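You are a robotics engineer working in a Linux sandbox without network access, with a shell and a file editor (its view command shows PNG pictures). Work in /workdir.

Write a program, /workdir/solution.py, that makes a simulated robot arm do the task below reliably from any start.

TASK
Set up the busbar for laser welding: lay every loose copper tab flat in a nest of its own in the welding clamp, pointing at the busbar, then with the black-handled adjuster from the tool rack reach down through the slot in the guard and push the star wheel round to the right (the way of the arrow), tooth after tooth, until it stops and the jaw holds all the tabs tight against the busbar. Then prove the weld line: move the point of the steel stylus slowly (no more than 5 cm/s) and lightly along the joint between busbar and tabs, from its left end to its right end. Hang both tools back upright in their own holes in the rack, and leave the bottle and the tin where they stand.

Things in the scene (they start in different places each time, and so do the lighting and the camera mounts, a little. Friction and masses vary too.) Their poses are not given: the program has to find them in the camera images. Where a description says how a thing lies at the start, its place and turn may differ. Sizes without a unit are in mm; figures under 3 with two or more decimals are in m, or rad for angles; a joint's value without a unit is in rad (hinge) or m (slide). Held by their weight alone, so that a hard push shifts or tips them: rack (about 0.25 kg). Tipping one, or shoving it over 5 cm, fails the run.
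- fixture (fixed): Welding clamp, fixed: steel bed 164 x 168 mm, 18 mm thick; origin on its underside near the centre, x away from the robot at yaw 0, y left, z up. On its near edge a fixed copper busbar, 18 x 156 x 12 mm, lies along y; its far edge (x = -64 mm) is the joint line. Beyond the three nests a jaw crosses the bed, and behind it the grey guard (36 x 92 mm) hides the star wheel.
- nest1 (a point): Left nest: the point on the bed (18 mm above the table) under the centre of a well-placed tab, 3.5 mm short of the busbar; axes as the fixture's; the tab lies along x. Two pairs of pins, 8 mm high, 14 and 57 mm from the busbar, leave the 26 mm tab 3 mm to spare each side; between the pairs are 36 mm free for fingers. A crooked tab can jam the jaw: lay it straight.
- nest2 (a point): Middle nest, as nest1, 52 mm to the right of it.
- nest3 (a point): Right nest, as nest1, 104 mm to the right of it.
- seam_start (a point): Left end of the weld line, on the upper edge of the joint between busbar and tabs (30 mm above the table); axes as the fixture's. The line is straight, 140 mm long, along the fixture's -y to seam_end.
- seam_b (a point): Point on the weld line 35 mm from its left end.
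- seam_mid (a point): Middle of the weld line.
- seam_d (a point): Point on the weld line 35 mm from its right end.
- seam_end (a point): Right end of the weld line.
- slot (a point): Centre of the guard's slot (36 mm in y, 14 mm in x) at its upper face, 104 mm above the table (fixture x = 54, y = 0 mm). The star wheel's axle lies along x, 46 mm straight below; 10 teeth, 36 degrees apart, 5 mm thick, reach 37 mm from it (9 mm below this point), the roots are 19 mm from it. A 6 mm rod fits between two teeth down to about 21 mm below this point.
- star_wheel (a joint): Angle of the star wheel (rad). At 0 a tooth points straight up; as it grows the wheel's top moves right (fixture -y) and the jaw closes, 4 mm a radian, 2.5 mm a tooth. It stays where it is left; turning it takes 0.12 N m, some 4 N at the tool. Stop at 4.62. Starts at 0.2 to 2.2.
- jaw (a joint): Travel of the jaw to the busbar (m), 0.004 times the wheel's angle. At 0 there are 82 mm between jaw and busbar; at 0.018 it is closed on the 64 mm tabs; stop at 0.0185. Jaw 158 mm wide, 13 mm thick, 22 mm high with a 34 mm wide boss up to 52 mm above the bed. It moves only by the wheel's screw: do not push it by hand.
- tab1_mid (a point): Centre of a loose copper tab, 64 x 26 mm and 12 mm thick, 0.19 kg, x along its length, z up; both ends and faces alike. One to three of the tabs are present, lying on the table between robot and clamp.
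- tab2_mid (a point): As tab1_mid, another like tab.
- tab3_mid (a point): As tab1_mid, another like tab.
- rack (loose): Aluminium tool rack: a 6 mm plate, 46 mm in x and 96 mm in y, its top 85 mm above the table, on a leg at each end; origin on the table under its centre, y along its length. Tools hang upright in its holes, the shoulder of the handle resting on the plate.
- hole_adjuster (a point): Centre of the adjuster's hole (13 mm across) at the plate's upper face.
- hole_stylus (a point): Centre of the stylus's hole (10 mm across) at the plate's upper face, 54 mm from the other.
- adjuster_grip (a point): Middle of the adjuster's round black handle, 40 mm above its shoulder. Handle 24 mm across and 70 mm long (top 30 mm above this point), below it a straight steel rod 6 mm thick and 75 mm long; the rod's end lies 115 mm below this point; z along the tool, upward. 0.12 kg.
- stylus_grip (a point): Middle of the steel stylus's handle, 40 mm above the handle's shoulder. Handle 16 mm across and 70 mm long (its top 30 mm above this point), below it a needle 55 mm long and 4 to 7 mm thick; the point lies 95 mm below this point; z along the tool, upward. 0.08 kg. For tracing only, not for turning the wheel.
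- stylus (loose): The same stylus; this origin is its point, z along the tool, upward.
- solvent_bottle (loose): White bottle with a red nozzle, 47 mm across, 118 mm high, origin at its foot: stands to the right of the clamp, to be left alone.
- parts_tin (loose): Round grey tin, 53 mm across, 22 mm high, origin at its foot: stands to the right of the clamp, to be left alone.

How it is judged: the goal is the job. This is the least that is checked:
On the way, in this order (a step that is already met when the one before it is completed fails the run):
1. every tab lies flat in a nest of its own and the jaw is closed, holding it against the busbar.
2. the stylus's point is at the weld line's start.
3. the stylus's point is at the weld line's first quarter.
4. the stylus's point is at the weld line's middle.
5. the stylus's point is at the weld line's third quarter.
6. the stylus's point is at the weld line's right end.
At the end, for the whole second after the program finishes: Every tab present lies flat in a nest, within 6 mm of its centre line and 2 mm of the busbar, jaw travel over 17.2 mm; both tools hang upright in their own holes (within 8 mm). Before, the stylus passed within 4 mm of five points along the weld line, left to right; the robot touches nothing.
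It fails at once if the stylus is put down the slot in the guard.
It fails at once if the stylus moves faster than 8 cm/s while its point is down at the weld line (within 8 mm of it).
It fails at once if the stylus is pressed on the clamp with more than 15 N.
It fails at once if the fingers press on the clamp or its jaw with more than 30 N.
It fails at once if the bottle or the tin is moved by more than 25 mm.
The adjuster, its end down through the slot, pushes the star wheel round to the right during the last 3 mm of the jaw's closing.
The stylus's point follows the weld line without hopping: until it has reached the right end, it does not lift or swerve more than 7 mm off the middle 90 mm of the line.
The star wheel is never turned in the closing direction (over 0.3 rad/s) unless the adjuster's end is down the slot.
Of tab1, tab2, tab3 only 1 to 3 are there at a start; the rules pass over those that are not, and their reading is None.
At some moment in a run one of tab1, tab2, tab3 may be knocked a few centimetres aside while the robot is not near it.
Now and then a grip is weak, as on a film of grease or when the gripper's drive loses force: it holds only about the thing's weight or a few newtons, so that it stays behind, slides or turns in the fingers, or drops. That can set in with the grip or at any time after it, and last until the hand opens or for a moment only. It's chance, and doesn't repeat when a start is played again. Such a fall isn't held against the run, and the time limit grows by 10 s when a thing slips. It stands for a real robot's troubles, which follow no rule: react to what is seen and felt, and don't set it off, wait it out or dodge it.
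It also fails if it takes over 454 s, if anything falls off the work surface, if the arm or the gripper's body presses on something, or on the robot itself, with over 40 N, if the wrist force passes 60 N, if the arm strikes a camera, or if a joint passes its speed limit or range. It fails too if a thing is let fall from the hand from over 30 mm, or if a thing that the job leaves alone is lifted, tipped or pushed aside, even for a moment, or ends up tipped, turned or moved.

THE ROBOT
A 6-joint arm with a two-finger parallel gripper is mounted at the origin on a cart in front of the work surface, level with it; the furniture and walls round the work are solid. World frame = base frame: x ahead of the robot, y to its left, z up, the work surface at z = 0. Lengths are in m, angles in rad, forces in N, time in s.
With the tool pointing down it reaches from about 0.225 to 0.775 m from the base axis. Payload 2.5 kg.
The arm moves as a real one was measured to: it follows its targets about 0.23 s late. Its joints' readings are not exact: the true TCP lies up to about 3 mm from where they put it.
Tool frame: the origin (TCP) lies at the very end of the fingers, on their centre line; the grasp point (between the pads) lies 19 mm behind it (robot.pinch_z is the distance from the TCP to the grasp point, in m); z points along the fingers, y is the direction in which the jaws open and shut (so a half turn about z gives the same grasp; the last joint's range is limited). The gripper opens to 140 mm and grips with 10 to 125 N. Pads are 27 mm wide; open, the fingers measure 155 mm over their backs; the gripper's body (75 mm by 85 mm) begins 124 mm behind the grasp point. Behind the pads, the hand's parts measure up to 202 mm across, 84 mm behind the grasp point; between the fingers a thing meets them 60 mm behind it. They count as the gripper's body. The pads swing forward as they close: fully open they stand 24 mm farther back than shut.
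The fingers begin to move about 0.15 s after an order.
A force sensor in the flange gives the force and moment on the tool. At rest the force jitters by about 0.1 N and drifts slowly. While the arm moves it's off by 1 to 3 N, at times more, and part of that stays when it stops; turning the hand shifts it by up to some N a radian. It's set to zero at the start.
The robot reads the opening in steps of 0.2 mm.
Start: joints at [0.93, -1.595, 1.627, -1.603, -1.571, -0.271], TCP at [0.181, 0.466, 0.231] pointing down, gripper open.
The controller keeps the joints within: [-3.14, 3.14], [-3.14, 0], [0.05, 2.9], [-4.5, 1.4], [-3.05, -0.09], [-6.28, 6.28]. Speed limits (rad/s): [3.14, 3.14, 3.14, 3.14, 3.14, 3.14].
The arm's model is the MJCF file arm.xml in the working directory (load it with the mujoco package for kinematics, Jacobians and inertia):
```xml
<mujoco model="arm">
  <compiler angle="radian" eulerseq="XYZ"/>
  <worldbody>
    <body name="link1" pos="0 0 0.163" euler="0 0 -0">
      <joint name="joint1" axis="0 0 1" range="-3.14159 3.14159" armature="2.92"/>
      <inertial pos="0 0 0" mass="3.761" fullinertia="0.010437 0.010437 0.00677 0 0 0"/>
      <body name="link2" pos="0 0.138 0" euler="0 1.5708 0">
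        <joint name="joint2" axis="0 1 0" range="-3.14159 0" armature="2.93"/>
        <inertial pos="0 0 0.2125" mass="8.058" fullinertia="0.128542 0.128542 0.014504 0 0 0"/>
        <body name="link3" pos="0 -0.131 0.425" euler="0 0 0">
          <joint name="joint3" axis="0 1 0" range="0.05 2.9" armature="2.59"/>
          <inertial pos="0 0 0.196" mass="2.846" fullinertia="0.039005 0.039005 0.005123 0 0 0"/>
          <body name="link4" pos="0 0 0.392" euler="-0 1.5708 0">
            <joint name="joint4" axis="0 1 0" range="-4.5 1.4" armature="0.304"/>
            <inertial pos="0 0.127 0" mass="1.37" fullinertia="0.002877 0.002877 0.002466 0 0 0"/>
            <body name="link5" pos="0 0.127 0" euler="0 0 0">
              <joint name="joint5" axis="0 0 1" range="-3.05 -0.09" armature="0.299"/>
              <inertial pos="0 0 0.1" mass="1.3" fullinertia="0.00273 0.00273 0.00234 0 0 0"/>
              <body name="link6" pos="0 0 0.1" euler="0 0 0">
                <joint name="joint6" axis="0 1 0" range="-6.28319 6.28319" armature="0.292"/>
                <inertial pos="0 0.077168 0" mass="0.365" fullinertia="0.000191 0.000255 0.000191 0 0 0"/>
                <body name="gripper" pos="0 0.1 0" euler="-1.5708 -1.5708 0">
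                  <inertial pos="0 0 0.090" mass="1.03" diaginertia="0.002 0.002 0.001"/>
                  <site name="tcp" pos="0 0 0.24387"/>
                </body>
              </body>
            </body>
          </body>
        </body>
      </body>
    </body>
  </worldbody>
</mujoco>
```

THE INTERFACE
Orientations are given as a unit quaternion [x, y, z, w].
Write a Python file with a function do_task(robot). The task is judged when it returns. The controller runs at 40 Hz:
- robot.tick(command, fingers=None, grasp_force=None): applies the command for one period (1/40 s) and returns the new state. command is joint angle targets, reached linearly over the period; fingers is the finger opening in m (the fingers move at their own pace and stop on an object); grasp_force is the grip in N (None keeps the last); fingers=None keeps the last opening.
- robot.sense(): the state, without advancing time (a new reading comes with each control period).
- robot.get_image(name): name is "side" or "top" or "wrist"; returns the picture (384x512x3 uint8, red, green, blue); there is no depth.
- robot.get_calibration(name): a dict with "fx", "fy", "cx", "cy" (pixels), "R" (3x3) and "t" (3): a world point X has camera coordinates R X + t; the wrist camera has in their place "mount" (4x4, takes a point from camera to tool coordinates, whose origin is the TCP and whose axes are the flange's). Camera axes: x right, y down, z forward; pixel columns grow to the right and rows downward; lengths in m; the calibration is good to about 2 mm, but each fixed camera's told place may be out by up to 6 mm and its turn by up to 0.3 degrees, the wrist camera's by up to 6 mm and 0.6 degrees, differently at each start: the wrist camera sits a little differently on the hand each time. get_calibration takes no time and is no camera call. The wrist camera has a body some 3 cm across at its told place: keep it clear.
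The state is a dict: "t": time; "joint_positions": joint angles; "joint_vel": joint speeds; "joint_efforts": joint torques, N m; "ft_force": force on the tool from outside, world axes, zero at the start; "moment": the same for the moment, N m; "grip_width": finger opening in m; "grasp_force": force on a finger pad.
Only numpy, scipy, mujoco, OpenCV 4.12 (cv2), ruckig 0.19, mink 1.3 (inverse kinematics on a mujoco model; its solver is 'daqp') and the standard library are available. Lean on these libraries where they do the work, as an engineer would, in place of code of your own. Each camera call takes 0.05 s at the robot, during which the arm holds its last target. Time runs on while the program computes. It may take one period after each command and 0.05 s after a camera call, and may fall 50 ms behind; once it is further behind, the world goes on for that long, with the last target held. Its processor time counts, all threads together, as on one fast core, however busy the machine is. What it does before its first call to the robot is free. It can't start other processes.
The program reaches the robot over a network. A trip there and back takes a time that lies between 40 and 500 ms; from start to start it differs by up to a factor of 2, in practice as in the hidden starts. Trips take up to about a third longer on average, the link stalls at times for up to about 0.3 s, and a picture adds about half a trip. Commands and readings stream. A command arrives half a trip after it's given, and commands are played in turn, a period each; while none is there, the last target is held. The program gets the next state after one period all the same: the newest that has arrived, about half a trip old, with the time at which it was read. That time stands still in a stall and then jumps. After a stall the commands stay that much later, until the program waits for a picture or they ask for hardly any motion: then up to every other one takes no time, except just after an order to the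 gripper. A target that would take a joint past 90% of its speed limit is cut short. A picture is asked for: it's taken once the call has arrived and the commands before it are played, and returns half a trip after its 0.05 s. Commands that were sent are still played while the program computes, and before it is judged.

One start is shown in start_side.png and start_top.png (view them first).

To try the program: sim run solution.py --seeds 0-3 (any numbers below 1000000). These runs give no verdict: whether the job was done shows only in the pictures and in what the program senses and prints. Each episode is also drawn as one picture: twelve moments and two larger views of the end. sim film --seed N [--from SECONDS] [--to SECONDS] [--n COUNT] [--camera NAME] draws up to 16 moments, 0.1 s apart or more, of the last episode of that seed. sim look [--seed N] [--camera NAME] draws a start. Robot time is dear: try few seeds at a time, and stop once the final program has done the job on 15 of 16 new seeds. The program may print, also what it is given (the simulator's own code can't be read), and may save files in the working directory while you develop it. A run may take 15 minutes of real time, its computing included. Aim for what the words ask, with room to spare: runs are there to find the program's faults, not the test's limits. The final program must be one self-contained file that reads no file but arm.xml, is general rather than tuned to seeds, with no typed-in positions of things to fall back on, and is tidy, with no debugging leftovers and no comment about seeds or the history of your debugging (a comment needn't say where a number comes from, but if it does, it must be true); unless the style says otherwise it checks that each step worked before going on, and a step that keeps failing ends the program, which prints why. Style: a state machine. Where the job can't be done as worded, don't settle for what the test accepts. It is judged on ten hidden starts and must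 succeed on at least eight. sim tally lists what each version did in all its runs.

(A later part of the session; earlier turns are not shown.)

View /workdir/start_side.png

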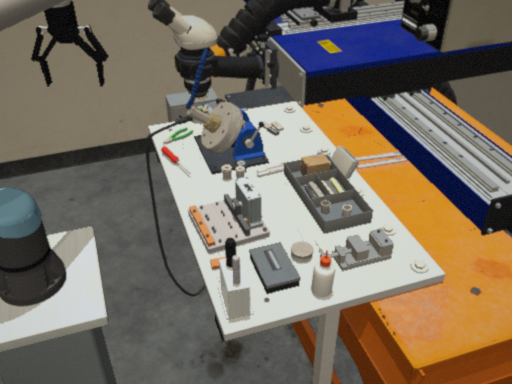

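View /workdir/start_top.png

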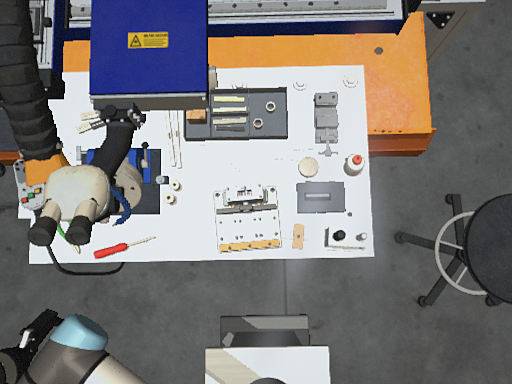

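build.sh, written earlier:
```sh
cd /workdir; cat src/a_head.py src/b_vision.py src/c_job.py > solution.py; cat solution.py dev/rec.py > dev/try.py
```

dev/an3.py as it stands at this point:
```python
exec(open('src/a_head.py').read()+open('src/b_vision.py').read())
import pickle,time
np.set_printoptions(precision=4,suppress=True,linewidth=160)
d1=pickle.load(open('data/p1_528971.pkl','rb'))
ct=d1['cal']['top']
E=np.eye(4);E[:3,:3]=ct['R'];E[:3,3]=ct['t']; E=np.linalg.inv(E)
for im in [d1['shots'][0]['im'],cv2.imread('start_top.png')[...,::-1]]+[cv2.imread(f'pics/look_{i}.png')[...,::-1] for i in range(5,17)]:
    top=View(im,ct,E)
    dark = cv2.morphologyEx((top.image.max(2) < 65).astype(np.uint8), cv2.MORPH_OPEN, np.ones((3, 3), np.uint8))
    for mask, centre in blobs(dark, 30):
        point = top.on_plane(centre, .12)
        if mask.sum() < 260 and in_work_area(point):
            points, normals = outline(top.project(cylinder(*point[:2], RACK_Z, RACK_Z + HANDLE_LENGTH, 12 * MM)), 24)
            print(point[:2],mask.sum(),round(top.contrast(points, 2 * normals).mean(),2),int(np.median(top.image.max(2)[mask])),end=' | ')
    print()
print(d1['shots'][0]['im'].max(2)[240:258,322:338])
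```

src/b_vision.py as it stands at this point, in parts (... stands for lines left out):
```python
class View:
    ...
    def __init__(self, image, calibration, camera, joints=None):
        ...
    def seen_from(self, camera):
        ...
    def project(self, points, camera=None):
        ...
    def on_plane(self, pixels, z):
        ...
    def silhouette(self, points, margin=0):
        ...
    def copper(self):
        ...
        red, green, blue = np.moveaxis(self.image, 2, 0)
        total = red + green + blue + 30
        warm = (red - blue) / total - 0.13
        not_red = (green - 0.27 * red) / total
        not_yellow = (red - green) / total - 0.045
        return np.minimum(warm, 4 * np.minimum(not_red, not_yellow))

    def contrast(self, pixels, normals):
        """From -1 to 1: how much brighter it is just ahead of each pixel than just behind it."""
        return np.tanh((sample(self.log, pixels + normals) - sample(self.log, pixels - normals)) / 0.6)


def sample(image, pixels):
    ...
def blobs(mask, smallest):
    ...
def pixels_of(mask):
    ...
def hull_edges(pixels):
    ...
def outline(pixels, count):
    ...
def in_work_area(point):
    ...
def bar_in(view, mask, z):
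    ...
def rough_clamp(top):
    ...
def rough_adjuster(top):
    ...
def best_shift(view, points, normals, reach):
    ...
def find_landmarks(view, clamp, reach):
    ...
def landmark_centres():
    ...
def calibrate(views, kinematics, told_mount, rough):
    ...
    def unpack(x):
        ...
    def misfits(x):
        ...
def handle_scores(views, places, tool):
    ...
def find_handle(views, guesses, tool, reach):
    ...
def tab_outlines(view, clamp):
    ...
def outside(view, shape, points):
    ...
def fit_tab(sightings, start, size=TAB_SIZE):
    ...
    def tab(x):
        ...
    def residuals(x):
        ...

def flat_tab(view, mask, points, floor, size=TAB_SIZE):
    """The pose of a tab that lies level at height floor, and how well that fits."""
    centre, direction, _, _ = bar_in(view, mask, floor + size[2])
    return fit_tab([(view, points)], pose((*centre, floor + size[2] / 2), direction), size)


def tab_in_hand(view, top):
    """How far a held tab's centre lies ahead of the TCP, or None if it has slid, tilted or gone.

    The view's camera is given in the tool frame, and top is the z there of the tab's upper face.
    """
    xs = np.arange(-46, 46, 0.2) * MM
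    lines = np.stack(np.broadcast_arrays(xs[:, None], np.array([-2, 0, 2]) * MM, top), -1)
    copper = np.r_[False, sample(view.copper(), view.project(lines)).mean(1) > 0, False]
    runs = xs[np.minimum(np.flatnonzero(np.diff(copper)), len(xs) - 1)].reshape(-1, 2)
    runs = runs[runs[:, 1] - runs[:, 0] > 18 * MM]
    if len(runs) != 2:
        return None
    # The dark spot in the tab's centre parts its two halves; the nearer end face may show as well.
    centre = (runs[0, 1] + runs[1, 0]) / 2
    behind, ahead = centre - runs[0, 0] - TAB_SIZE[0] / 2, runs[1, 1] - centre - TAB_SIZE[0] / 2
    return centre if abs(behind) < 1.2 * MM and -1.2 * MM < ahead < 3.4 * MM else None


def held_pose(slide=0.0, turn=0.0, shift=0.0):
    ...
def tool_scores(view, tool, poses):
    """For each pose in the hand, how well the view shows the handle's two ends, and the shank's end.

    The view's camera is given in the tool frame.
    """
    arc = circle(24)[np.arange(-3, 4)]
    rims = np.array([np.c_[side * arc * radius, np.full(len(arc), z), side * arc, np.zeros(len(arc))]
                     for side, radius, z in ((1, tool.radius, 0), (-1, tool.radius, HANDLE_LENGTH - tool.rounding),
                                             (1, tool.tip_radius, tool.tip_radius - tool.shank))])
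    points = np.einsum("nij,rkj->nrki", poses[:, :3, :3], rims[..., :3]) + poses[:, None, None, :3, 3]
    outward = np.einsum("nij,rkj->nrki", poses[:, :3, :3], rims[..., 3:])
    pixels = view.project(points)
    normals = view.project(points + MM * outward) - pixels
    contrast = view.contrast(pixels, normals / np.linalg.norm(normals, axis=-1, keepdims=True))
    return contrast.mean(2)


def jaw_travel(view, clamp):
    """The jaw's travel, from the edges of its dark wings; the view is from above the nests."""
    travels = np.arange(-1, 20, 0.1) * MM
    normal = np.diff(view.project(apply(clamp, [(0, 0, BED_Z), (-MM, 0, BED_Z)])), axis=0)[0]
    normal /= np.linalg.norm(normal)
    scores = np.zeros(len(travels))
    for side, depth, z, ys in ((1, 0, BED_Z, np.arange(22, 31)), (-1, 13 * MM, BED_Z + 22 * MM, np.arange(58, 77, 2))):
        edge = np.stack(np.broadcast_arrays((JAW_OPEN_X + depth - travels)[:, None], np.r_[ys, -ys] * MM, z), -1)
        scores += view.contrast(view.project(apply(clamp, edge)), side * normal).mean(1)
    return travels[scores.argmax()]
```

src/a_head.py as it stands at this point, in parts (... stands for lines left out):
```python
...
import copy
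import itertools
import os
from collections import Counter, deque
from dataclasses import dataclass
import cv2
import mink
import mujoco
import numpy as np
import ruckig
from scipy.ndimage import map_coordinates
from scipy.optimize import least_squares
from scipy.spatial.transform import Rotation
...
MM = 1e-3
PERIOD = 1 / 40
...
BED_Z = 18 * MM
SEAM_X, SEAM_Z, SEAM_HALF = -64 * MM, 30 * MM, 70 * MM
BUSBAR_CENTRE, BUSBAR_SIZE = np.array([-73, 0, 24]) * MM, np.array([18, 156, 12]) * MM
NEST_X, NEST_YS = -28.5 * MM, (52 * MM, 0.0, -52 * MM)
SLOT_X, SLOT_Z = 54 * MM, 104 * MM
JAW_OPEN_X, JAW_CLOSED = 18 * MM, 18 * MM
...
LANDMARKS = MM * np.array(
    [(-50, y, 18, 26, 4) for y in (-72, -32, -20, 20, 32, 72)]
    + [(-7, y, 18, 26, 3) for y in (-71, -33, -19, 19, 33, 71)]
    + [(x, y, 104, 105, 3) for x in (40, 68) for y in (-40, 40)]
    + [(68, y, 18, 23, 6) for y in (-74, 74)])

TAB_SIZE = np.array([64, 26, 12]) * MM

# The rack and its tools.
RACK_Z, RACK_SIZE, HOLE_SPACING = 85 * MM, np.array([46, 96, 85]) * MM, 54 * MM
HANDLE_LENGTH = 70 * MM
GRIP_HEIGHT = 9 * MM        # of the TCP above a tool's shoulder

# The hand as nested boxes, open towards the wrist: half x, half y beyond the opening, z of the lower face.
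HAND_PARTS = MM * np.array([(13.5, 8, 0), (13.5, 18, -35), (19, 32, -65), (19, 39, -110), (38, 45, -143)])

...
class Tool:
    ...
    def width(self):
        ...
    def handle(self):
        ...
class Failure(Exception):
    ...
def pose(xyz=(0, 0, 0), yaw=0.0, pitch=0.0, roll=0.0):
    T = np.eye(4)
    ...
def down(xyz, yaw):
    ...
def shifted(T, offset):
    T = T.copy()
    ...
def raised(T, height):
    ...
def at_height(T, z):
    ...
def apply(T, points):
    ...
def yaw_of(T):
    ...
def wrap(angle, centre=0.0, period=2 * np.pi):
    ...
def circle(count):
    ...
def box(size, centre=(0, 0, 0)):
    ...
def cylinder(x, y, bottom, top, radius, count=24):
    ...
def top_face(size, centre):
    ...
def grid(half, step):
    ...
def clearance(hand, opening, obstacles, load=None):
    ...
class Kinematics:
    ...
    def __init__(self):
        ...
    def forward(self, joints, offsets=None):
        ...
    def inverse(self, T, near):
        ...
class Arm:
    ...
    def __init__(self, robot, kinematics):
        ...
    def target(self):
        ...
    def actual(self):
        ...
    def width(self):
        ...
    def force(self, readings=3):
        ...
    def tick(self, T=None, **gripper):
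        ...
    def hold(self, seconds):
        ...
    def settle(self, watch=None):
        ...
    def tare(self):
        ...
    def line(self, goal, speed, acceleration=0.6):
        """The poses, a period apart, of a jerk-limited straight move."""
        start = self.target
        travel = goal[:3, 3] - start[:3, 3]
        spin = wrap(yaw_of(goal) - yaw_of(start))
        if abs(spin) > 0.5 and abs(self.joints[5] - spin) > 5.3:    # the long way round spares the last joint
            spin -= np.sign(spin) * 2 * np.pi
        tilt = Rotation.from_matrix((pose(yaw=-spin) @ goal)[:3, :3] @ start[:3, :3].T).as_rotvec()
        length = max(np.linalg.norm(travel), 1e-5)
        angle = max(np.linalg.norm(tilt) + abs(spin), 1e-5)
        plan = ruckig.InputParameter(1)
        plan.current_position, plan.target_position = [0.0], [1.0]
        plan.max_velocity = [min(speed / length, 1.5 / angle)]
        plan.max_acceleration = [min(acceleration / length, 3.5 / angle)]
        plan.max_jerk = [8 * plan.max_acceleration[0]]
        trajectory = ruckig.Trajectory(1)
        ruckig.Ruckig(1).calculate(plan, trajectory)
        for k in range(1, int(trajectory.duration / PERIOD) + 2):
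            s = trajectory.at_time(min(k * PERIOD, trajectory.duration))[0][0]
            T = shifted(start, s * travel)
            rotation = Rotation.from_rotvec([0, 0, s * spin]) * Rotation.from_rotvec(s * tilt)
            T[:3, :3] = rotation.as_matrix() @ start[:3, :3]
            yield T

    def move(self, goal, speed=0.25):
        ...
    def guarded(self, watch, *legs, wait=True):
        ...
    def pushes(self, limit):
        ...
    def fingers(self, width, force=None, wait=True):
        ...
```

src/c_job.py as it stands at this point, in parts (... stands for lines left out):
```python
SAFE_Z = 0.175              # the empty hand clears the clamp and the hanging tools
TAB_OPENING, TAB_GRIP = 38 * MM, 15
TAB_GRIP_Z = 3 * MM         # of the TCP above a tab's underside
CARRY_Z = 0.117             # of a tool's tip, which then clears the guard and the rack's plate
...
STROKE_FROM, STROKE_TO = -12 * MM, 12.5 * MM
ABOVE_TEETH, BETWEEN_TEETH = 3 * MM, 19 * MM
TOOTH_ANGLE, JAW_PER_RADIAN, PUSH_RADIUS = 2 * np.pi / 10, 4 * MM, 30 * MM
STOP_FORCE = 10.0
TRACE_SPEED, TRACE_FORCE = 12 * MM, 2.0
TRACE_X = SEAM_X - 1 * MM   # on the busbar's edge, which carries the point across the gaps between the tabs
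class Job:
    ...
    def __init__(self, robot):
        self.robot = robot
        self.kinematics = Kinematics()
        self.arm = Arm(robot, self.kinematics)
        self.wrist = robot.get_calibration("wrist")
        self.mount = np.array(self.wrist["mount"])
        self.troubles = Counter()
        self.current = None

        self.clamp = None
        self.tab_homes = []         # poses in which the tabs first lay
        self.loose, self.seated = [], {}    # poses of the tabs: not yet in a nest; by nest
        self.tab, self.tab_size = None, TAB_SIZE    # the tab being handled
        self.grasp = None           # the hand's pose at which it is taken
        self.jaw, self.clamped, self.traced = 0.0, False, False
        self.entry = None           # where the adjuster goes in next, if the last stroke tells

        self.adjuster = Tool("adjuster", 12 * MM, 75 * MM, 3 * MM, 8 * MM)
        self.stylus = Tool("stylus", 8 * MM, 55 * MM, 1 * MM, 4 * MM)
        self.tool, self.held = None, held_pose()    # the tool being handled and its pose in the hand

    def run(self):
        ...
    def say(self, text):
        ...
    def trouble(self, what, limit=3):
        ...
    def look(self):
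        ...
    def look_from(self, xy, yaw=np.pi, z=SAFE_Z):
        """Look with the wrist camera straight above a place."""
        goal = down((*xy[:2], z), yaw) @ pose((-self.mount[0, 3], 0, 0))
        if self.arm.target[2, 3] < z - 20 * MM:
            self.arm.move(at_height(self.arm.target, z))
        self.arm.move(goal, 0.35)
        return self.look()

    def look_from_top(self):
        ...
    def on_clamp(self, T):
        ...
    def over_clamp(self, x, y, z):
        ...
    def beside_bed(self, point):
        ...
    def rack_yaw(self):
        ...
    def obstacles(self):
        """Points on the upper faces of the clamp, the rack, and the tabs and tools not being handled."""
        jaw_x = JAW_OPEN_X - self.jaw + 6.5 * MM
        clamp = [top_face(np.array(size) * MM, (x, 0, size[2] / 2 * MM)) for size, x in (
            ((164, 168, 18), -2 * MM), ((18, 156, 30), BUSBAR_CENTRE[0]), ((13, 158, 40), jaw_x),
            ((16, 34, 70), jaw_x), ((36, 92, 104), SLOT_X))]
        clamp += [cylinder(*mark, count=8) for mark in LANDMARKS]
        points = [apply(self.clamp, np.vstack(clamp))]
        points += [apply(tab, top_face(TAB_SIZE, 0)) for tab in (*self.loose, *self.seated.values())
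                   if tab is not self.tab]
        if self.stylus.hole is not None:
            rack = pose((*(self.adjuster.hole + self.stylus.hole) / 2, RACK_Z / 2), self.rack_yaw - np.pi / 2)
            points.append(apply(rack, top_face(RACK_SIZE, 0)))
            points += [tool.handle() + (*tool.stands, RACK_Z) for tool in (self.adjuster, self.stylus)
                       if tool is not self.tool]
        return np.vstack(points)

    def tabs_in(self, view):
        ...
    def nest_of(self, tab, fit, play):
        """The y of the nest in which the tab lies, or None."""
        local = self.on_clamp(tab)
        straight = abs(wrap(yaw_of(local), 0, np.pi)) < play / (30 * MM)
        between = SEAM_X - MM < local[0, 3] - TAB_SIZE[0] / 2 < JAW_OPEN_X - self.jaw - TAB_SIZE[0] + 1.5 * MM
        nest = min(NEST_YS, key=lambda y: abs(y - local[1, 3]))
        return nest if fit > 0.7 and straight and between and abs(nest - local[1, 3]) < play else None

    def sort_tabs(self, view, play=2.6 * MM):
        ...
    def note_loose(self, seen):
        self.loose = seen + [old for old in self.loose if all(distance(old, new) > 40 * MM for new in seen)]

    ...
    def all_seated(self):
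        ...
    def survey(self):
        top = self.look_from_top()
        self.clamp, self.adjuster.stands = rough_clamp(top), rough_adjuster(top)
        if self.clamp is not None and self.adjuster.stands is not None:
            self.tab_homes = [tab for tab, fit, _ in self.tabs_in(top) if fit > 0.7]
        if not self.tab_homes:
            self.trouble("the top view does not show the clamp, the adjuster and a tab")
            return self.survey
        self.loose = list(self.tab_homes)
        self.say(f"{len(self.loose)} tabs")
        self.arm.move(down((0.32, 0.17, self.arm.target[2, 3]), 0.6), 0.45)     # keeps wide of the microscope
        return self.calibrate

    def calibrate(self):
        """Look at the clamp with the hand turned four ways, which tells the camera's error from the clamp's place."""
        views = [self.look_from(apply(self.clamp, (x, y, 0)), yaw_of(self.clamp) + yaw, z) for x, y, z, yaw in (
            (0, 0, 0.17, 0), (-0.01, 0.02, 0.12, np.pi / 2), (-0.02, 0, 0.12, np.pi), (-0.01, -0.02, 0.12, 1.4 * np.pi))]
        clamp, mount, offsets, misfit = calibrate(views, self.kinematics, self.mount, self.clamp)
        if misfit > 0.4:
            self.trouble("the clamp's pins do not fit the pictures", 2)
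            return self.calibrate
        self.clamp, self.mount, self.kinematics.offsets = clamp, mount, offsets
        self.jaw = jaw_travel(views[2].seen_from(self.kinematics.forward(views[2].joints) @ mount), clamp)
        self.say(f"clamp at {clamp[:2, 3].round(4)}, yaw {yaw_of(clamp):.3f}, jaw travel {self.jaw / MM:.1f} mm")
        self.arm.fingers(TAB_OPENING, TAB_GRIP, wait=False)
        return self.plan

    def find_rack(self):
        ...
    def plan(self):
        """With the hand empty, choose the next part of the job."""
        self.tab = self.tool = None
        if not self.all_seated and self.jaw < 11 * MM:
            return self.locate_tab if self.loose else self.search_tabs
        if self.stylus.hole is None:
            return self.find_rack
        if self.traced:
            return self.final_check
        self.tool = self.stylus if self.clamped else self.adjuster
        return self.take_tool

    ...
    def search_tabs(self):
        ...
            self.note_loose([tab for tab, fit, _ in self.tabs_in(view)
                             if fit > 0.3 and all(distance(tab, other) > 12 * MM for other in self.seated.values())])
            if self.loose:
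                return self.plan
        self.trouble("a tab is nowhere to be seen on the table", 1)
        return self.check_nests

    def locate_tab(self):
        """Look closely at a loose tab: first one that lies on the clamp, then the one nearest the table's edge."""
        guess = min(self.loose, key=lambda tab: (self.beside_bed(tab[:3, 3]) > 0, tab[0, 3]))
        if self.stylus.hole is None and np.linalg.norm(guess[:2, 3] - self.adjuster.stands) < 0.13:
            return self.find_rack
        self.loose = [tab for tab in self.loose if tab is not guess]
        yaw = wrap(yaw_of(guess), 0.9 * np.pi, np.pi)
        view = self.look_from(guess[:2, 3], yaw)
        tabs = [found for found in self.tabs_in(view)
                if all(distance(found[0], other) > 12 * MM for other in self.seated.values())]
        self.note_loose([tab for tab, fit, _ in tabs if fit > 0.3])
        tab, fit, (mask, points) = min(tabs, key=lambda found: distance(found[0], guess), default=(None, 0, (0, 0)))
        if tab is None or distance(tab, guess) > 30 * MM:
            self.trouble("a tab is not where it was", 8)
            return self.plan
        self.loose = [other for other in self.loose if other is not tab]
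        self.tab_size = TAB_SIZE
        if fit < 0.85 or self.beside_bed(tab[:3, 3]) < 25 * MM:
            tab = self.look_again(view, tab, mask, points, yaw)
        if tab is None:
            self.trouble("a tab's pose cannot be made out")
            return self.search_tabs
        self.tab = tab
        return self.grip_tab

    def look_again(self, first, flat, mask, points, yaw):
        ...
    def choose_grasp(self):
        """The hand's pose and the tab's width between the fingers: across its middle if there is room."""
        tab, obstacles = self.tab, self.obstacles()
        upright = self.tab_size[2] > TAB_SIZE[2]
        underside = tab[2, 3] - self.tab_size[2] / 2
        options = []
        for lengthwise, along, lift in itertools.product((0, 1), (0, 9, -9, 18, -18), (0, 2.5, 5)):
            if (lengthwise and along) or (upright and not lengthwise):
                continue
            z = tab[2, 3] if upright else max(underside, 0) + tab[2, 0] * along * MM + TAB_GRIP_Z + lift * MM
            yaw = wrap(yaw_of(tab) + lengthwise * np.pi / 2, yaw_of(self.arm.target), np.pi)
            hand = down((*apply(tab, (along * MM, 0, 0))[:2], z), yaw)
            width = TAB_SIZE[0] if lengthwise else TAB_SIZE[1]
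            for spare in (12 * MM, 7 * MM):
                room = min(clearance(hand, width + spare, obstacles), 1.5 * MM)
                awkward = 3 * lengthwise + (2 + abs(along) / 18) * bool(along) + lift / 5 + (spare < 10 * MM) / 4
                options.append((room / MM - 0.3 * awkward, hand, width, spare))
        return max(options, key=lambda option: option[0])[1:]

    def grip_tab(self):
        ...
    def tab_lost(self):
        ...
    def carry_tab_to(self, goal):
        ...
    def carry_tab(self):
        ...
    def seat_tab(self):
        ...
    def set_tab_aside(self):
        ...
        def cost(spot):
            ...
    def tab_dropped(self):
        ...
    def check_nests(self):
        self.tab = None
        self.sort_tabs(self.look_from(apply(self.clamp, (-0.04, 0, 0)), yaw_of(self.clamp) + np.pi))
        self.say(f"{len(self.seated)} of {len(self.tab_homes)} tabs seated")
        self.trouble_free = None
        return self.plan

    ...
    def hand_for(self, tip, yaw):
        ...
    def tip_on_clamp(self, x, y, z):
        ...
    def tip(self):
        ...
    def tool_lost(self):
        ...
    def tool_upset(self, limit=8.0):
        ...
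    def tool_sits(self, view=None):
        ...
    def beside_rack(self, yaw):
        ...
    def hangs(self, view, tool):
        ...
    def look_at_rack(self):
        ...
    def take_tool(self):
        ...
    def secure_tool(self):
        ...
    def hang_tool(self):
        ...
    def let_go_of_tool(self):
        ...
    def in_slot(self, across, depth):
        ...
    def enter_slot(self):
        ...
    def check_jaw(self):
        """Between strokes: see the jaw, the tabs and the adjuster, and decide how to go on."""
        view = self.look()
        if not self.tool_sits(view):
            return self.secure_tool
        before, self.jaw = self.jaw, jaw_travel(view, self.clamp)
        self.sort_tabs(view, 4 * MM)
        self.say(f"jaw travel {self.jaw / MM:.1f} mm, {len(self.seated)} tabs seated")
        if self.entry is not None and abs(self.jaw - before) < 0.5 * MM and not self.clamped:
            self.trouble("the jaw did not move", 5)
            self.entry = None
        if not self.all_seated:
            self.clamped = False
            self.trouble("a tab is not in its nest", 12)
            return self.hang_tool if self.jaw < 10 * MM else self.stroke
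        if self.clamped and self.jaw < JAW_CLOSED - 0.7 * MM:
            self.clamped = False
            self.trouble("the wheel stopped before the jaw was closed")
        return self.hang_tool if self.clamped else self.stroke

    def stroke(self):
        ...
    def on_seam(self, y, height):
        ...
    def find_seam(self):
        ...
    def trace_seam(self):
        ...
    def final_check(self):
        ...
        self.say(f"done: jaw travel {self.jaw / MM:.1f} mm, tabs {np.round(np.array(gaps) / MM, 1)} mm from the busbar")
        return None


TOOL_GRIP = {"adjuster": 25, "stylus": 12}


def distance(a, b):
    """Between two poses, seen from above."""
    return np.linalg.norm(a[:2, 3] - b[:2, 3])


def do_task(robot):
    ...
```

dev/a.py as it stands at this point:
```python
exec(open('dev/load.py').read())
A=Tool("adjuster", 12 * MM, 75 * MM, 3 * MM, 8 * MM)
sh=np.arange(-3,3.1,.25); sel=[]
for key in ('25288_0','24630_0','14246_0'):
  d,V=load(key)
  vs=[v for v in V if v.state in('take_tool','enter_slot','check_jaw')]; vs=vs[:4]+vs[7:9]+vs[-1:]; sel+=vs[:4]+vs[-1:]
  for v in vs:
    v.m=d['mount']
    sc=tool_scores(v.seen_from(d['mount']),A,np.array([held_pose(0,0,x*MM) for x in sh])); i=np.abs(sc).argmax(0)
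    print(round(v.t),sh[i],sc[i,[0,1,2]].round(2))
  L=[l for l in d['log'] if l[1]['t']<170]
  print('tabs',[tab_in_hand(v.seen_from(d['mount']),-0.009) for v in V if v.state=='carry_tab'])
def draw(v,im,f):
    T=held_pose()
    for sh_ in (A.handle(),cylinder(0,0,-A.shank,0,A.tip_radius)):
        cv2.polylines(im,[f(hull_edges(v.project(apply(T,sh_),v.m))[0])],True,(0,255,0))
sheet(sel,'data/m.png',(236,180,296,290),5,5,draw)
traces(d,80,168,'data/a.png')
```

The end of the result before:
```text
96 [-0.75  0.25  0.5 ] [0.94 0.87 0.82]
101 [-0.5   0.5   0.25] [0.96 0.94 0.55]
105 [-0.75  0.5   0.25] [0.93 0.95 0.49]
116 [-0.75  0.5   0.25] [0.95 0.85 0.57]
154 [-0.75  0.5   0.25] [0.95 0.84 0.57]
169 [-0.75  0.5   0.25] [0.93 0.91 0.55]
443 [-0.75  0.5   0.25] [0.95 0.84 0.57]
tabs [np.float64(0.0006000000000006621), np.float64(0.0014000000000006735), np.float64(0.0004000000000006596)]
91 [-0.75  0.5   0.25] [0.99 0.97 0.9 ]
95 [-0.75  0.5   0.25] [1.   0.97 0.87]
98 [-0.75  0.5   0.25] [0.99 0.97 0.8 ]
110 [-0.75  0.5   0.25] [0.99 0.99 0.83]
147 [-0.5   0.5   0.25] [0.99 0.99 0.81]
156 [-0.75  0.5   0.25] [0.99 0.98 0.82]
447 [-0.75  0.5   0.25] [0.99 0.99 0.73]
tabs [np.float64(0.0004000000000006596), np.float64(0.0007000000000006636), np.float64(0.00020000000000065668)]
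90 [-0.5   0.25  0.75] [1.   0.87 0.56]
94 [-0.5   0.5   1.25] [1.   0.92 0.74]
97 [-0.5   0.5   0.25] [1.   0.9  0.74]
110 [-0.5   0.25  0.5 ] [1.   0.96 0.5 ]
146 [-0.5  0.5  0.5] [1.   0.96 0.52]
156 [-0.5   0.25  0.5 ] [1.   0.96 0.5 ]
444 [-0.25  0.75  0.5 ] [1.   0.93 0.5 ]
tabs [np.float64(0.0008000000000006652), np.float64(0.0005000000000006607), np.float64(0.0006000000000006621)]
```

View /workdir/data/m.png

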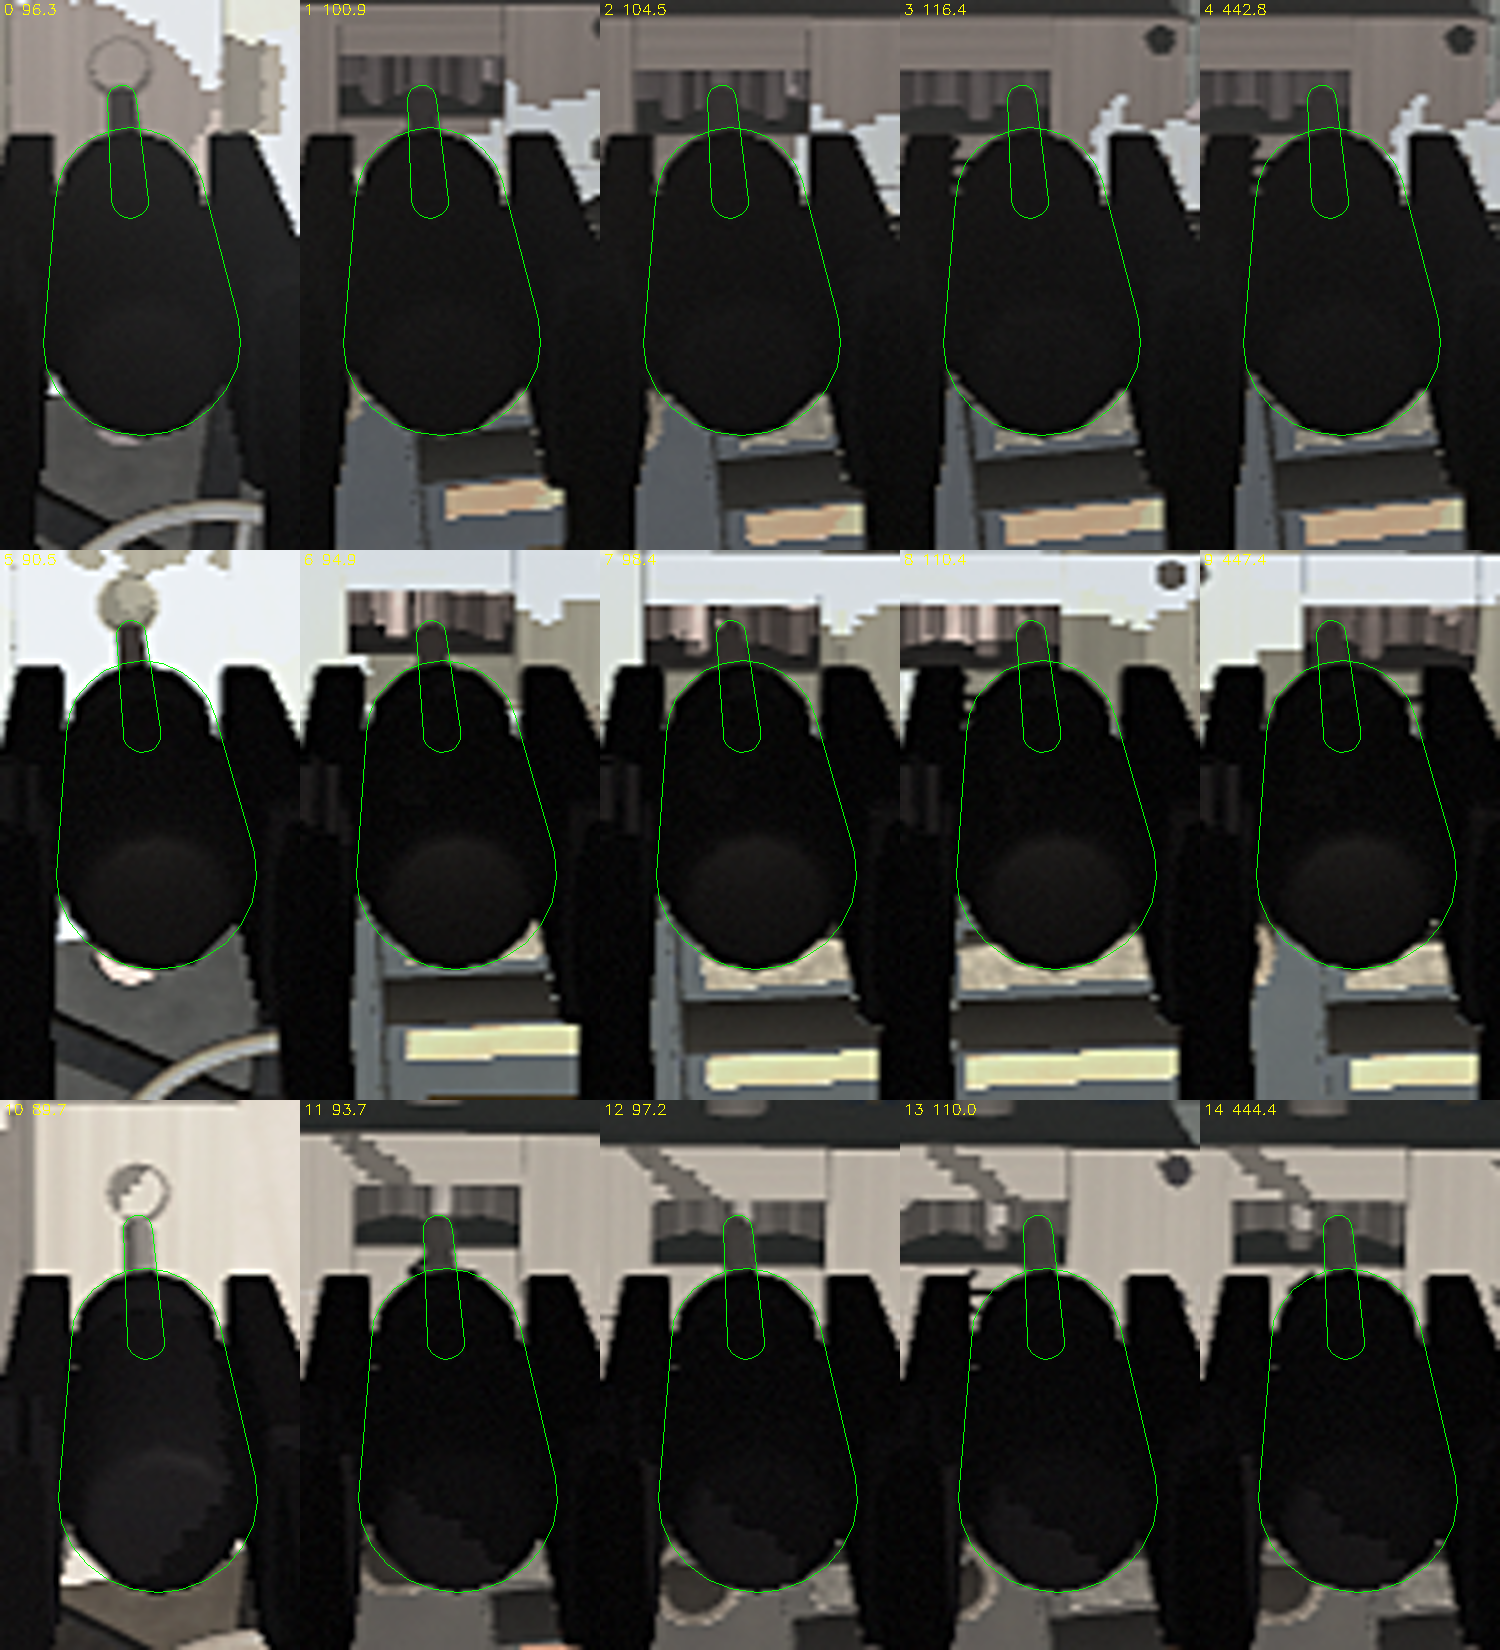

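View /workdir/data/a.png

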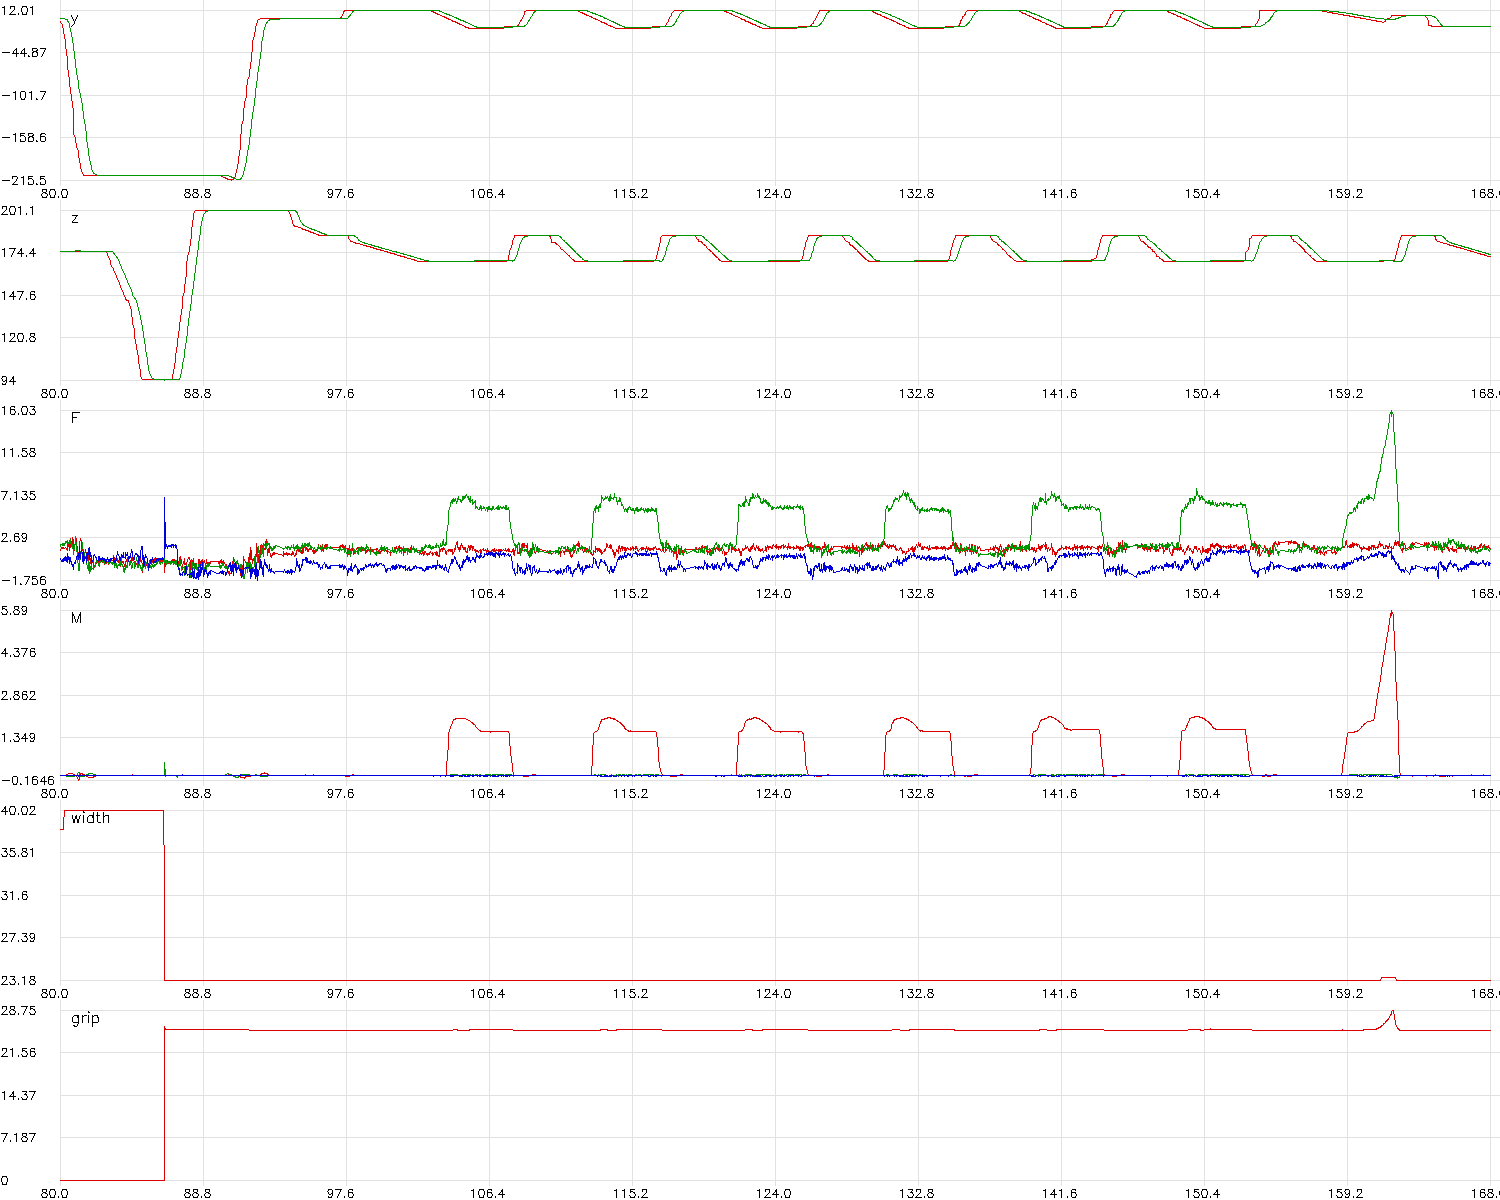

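```bash
cd /workdir; python3 - <<'E'
s=open('src/b_vision.py').read()
s=s.replace('''    return travels[scores.argmax()]''','''    return travels[scores.argmax()] + 0.3 * MM     # the edges read that much short''')
s=s.replace('''    def contrast(self''','''    def edges(self):
        slopes = [cv2.Sobel(self.log, cv2.CV_32F, *order, scale=1 / 4) for order in ((1, 0), (0, 1))]
        return np.hypot(*slopes) > 0.25

    def contrast(self''')
s=s.replace('''def tab_in_hand(''','''def clutter_round(tab, view, top):
    """Points on whatever stands close to a tab on the table, taken to be CLUTTER_HEIGHT high.

    They are the edges in the close view that the first top view shows too, so no shadows of the arm.
    """
    pixels = pixels_of(view.edges() & ~view.silhouette(apply(tab, box(TAB_SIZE)), 4) & (view.log > np.log(30)))
    points = view.on_plane(pixels, CLUTTER_HEIGHT / 2)
    points = points[np.linalg.norm(points[:, :2] - tab[:2, 3], axis=1) < 70 * MM]
    lasting = cv2.dilate((top.edges() & ~cv2.dilate((top.copper() > 0).astype(np.uint8), np.ones((7, 7))).astype(bool))
                         .astype(np.uint8), np.ones((3, 3)))
    return points[sample(lasting.astype(float), top.project(points)) > 0.5] + (0, 0, CLUTTER_HEIGHT / 2)


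def tab_in_hand(''')
s=s.replace("((1, tool.radius, 0), (-1, tool.radius, HANDLE","((1, tool.radius - 0.6 * MM, 0), (-1, tool.radius - 0.4 * MM, HANDLE")
open('src/b_vision.py','w').write(s)
s=open('src/a_head.py').read()
s=s.replace('''
# The rack and''','''CLUTTER_HEIGHT = 40 * MM    # assumed for unknown things beside a tab
LEFT_LIMIT = 0.32           # y of the work space's left side, where the welder's head hangs over the table

# The rack and''')
open('src/a_head.py','w').write(s)
s=open('src/c_job.py').read()
s=s.replace('''        if self.arm.target[2, 3] < z - 20 * MM:''','''        goal[1, 3] = min(goal[1, 3], LEFT_LIMIT - 0.09)
        if self.arm.target[2, 3] < z - 20 * MM:''')
s=s.replace("SEAM_X - MM < local","SEAM_X - 3.5 * MM < local")
s=s.replace("yaw = wrap(yaw_of(guess), 0.9 * np.pi, np.pi)","yaw = hand_yaw(yaw_of(guess), guess[1, 3])")
s=s.replace("wrap(yaw_of(tab) + lengthwise * np.pi / 2, yaw_of(self.arm.target), np.pi)","hand_yaw(yaw_of(tab) + lengthwise * np.pi / 2, tab[1, 3])")
s=s.replace('''def distance(a, b):''','''def hand_yaw(direction, y):
    """Of the two yaws along a direction, the one with the camera towards the robot, or away from the left limit."""
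    return wrap(direction, 1.35 * np.pi if y > LEFT_LIMIT - 0.13 else np.pi, np.pi)


def distance(a, b):''')
s=s.replace('''        points = [apply(self.clamp, np.vstack(clamp))]
''','''        points = [apply(self.clamp, np.vstack(clamp)), top_face((0.3, 0, 0), (0.5, LEFT_LIMIT, 0.2))]
''')
s=s.replace('''        tab, obstacles = self.tab, self.obstacles()
''','''        tab, obstacles = self.tab, np.vstack([self.obstacles(), self.clutter])
''')
s=s.replace('''        self.tab = tab
        return self.grip_tab''','''        self.tab, self.clutter = tab, np.zeros((0, 3))
        if self.beside_bed(tab[:3, 3]) > 0 and min(distance(tab, home) for home in self.tab_homes) > 10 * MM:
            clutter = clutter_round(tab, view, self.top)
            self.clutter = clutter[[self.beside_bed(point) > 4 * MM for point in clutter]].reshape(-1, 3)
        return self.grip_tab''')
s=s.replace('''        top = self.look_from_top()
        self.clamp,''','''        top = self.top = self.look_from_top()
        self.clamp,''')
s=s.replace('''        self.clamp, self.mount, self.kinematics.offsets = clamp, mount, offsets
''','''        error = clamp[:3, 3] - self.clamp[:3, 3]     # the top camera's, so it holds for all that it saw
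        self.top.camera = shifted(self.top.camera, error)
        self.tab_homes = [shifted(home, error) for home in self.tab_homes]
        self.loose = list(self.tab_homes)
        self.adjuster.stands = self.adjuster.stands + error[:2]
        self.clamp, self.mount, self.kinematics.offsets = clamp, mount, offsets
''').replace('''        self.loose = list(self.tab_homes)
        self.say(f"{len(self.loose)} tabs")''','''        self.say(f"{len(self.tab_homes)} tabs")''')
s=s.replace('''        self.clamp = None
''','''        self.top, self.clamp = None, None   # the first top view; the clamp's pose
''').replace('''        self.grasp = None ''','''        self.clutter = None         # points on unknown things beside it
        self.grasp = None ''').replace("        self.trouble_free = None\n","")
s=s.replace('''        self.loose = seen + [old for old in self.loose if all(distance(old, new) > 40 * MM for new in seen)]''','''        """Take in newly seen loose tabs; of those remembered, keep as many of the unseen as are missing."""
        unseen = sorted(self.loose, key=lambda old: -min((distance(old, new) for new in seen), default=0))
        missing = len(self.tab_homes) - len(self.seated) - len(seen)
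        self.loose = seen + unseen[:max(missing, 0)]''')
s=s.replace('''        self.loose = [tab for tab in self.loose if tab is not guess]
        yaw''','''        self.loose = [tab for tab in self.loose if tab is not guess]
        yaw''')
s=s.replace('"a tab is not in its nest", 12','"a tab is not in its nest", 6')
open('src/c_job.py','w').write(s)
s=open('src/a_head.py').read()
s=s.replace('''        if abs(spin) > 0.5 and abs(self.joints[5] - spin) > 5.3:    # the long way round spares the last joint
''','''        swing = np.arctan2(goal[1, 3], goal[0, 3]) - np.arctan2(start[1, 3], start[0, 3])
        if abs(spin) > 0.5 and abs(self.joints[5] + swing - spin) > 5.95:   # the long way round spares the last joint
''')
open('src/a_head.py','w').write(s)
E
sh dev/build.sh; cat > dev/a.py <<'E'
exec(open('dev/load.py').read())
sel=[]
for key,t in (('14246_0',61.5),('21176_0',65.8),('25288_0',46),('24630_0',57)):
    d,V=load(key); j=job(d); ct=d['cal']['top'];E=np.eye(4);E[:3,:3]=ct['R'];E[:3,3]=ct['t']; top=View(d['shots'][0]['im'],ct,np.linalg.inv(E))
    err=d['clamp'][:3,3]-rough_clamp(top)[:3,3]; top.camera=shifted(top.camera,err)
    v=min([v for v in V if v.state=='locate_tab'],key=lambda v:abs(v.t-t)); tab=[f[0] for f in j.tabs_in(v) if j.beside_bed(f[0][:3,3])>0][0]
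    v.c=clutter_round(tab,v,top); j.tab=tab; j.clutter=v.c; j.adjuster.stands,j.stylus.stands=d['holes']; t0=time.time(); g=j.choose_grasp(); print(err,len(v.c),(np.linalg.inv(tab)@g[0])[:3,3]*1000,g[1:],time.time()-t0, clearance(g[0],g[1]+g[2],j.obstacles())); sel.append(v)
def draw(v,im,f):
    for u in f(v.project(v.c-(0,0,.02))): cv2.circle(im,tuple(u),1,(0,255,0),-1)
sheet(sel,'data/m.png',(160,60,380,260),3,2,draw)
E
python3 dev/a.py
```

View /workdir/data/m.png

```text
[ 0.0094 -0.0013  0.    ] 598 [ 0.   0.  -0.5] (np.float64(0.026000000000000002), 0.007) 0.13553977012634277 0.041091596927508287
[0.0013 0.0007 0.    ] 184 [ 0.  0. -3.] (np.float64(0.026000000000000002), 0.012) 0.10019636154174805 0.012945821401055276
[ 0.0074 -0.003   0.    ] 546 [ 0.   0.  -0.5] (np.float64(0.026000000000000002), 0.007) 0.13530325889587402 0.001432599145014271
[ 0.0022 -0.0018  0.    ] 186 [ 0.  0. -3.] (np.float64(0.026000000000000002), 0.012) 0.09670352935791016 0.05893653513576136
```

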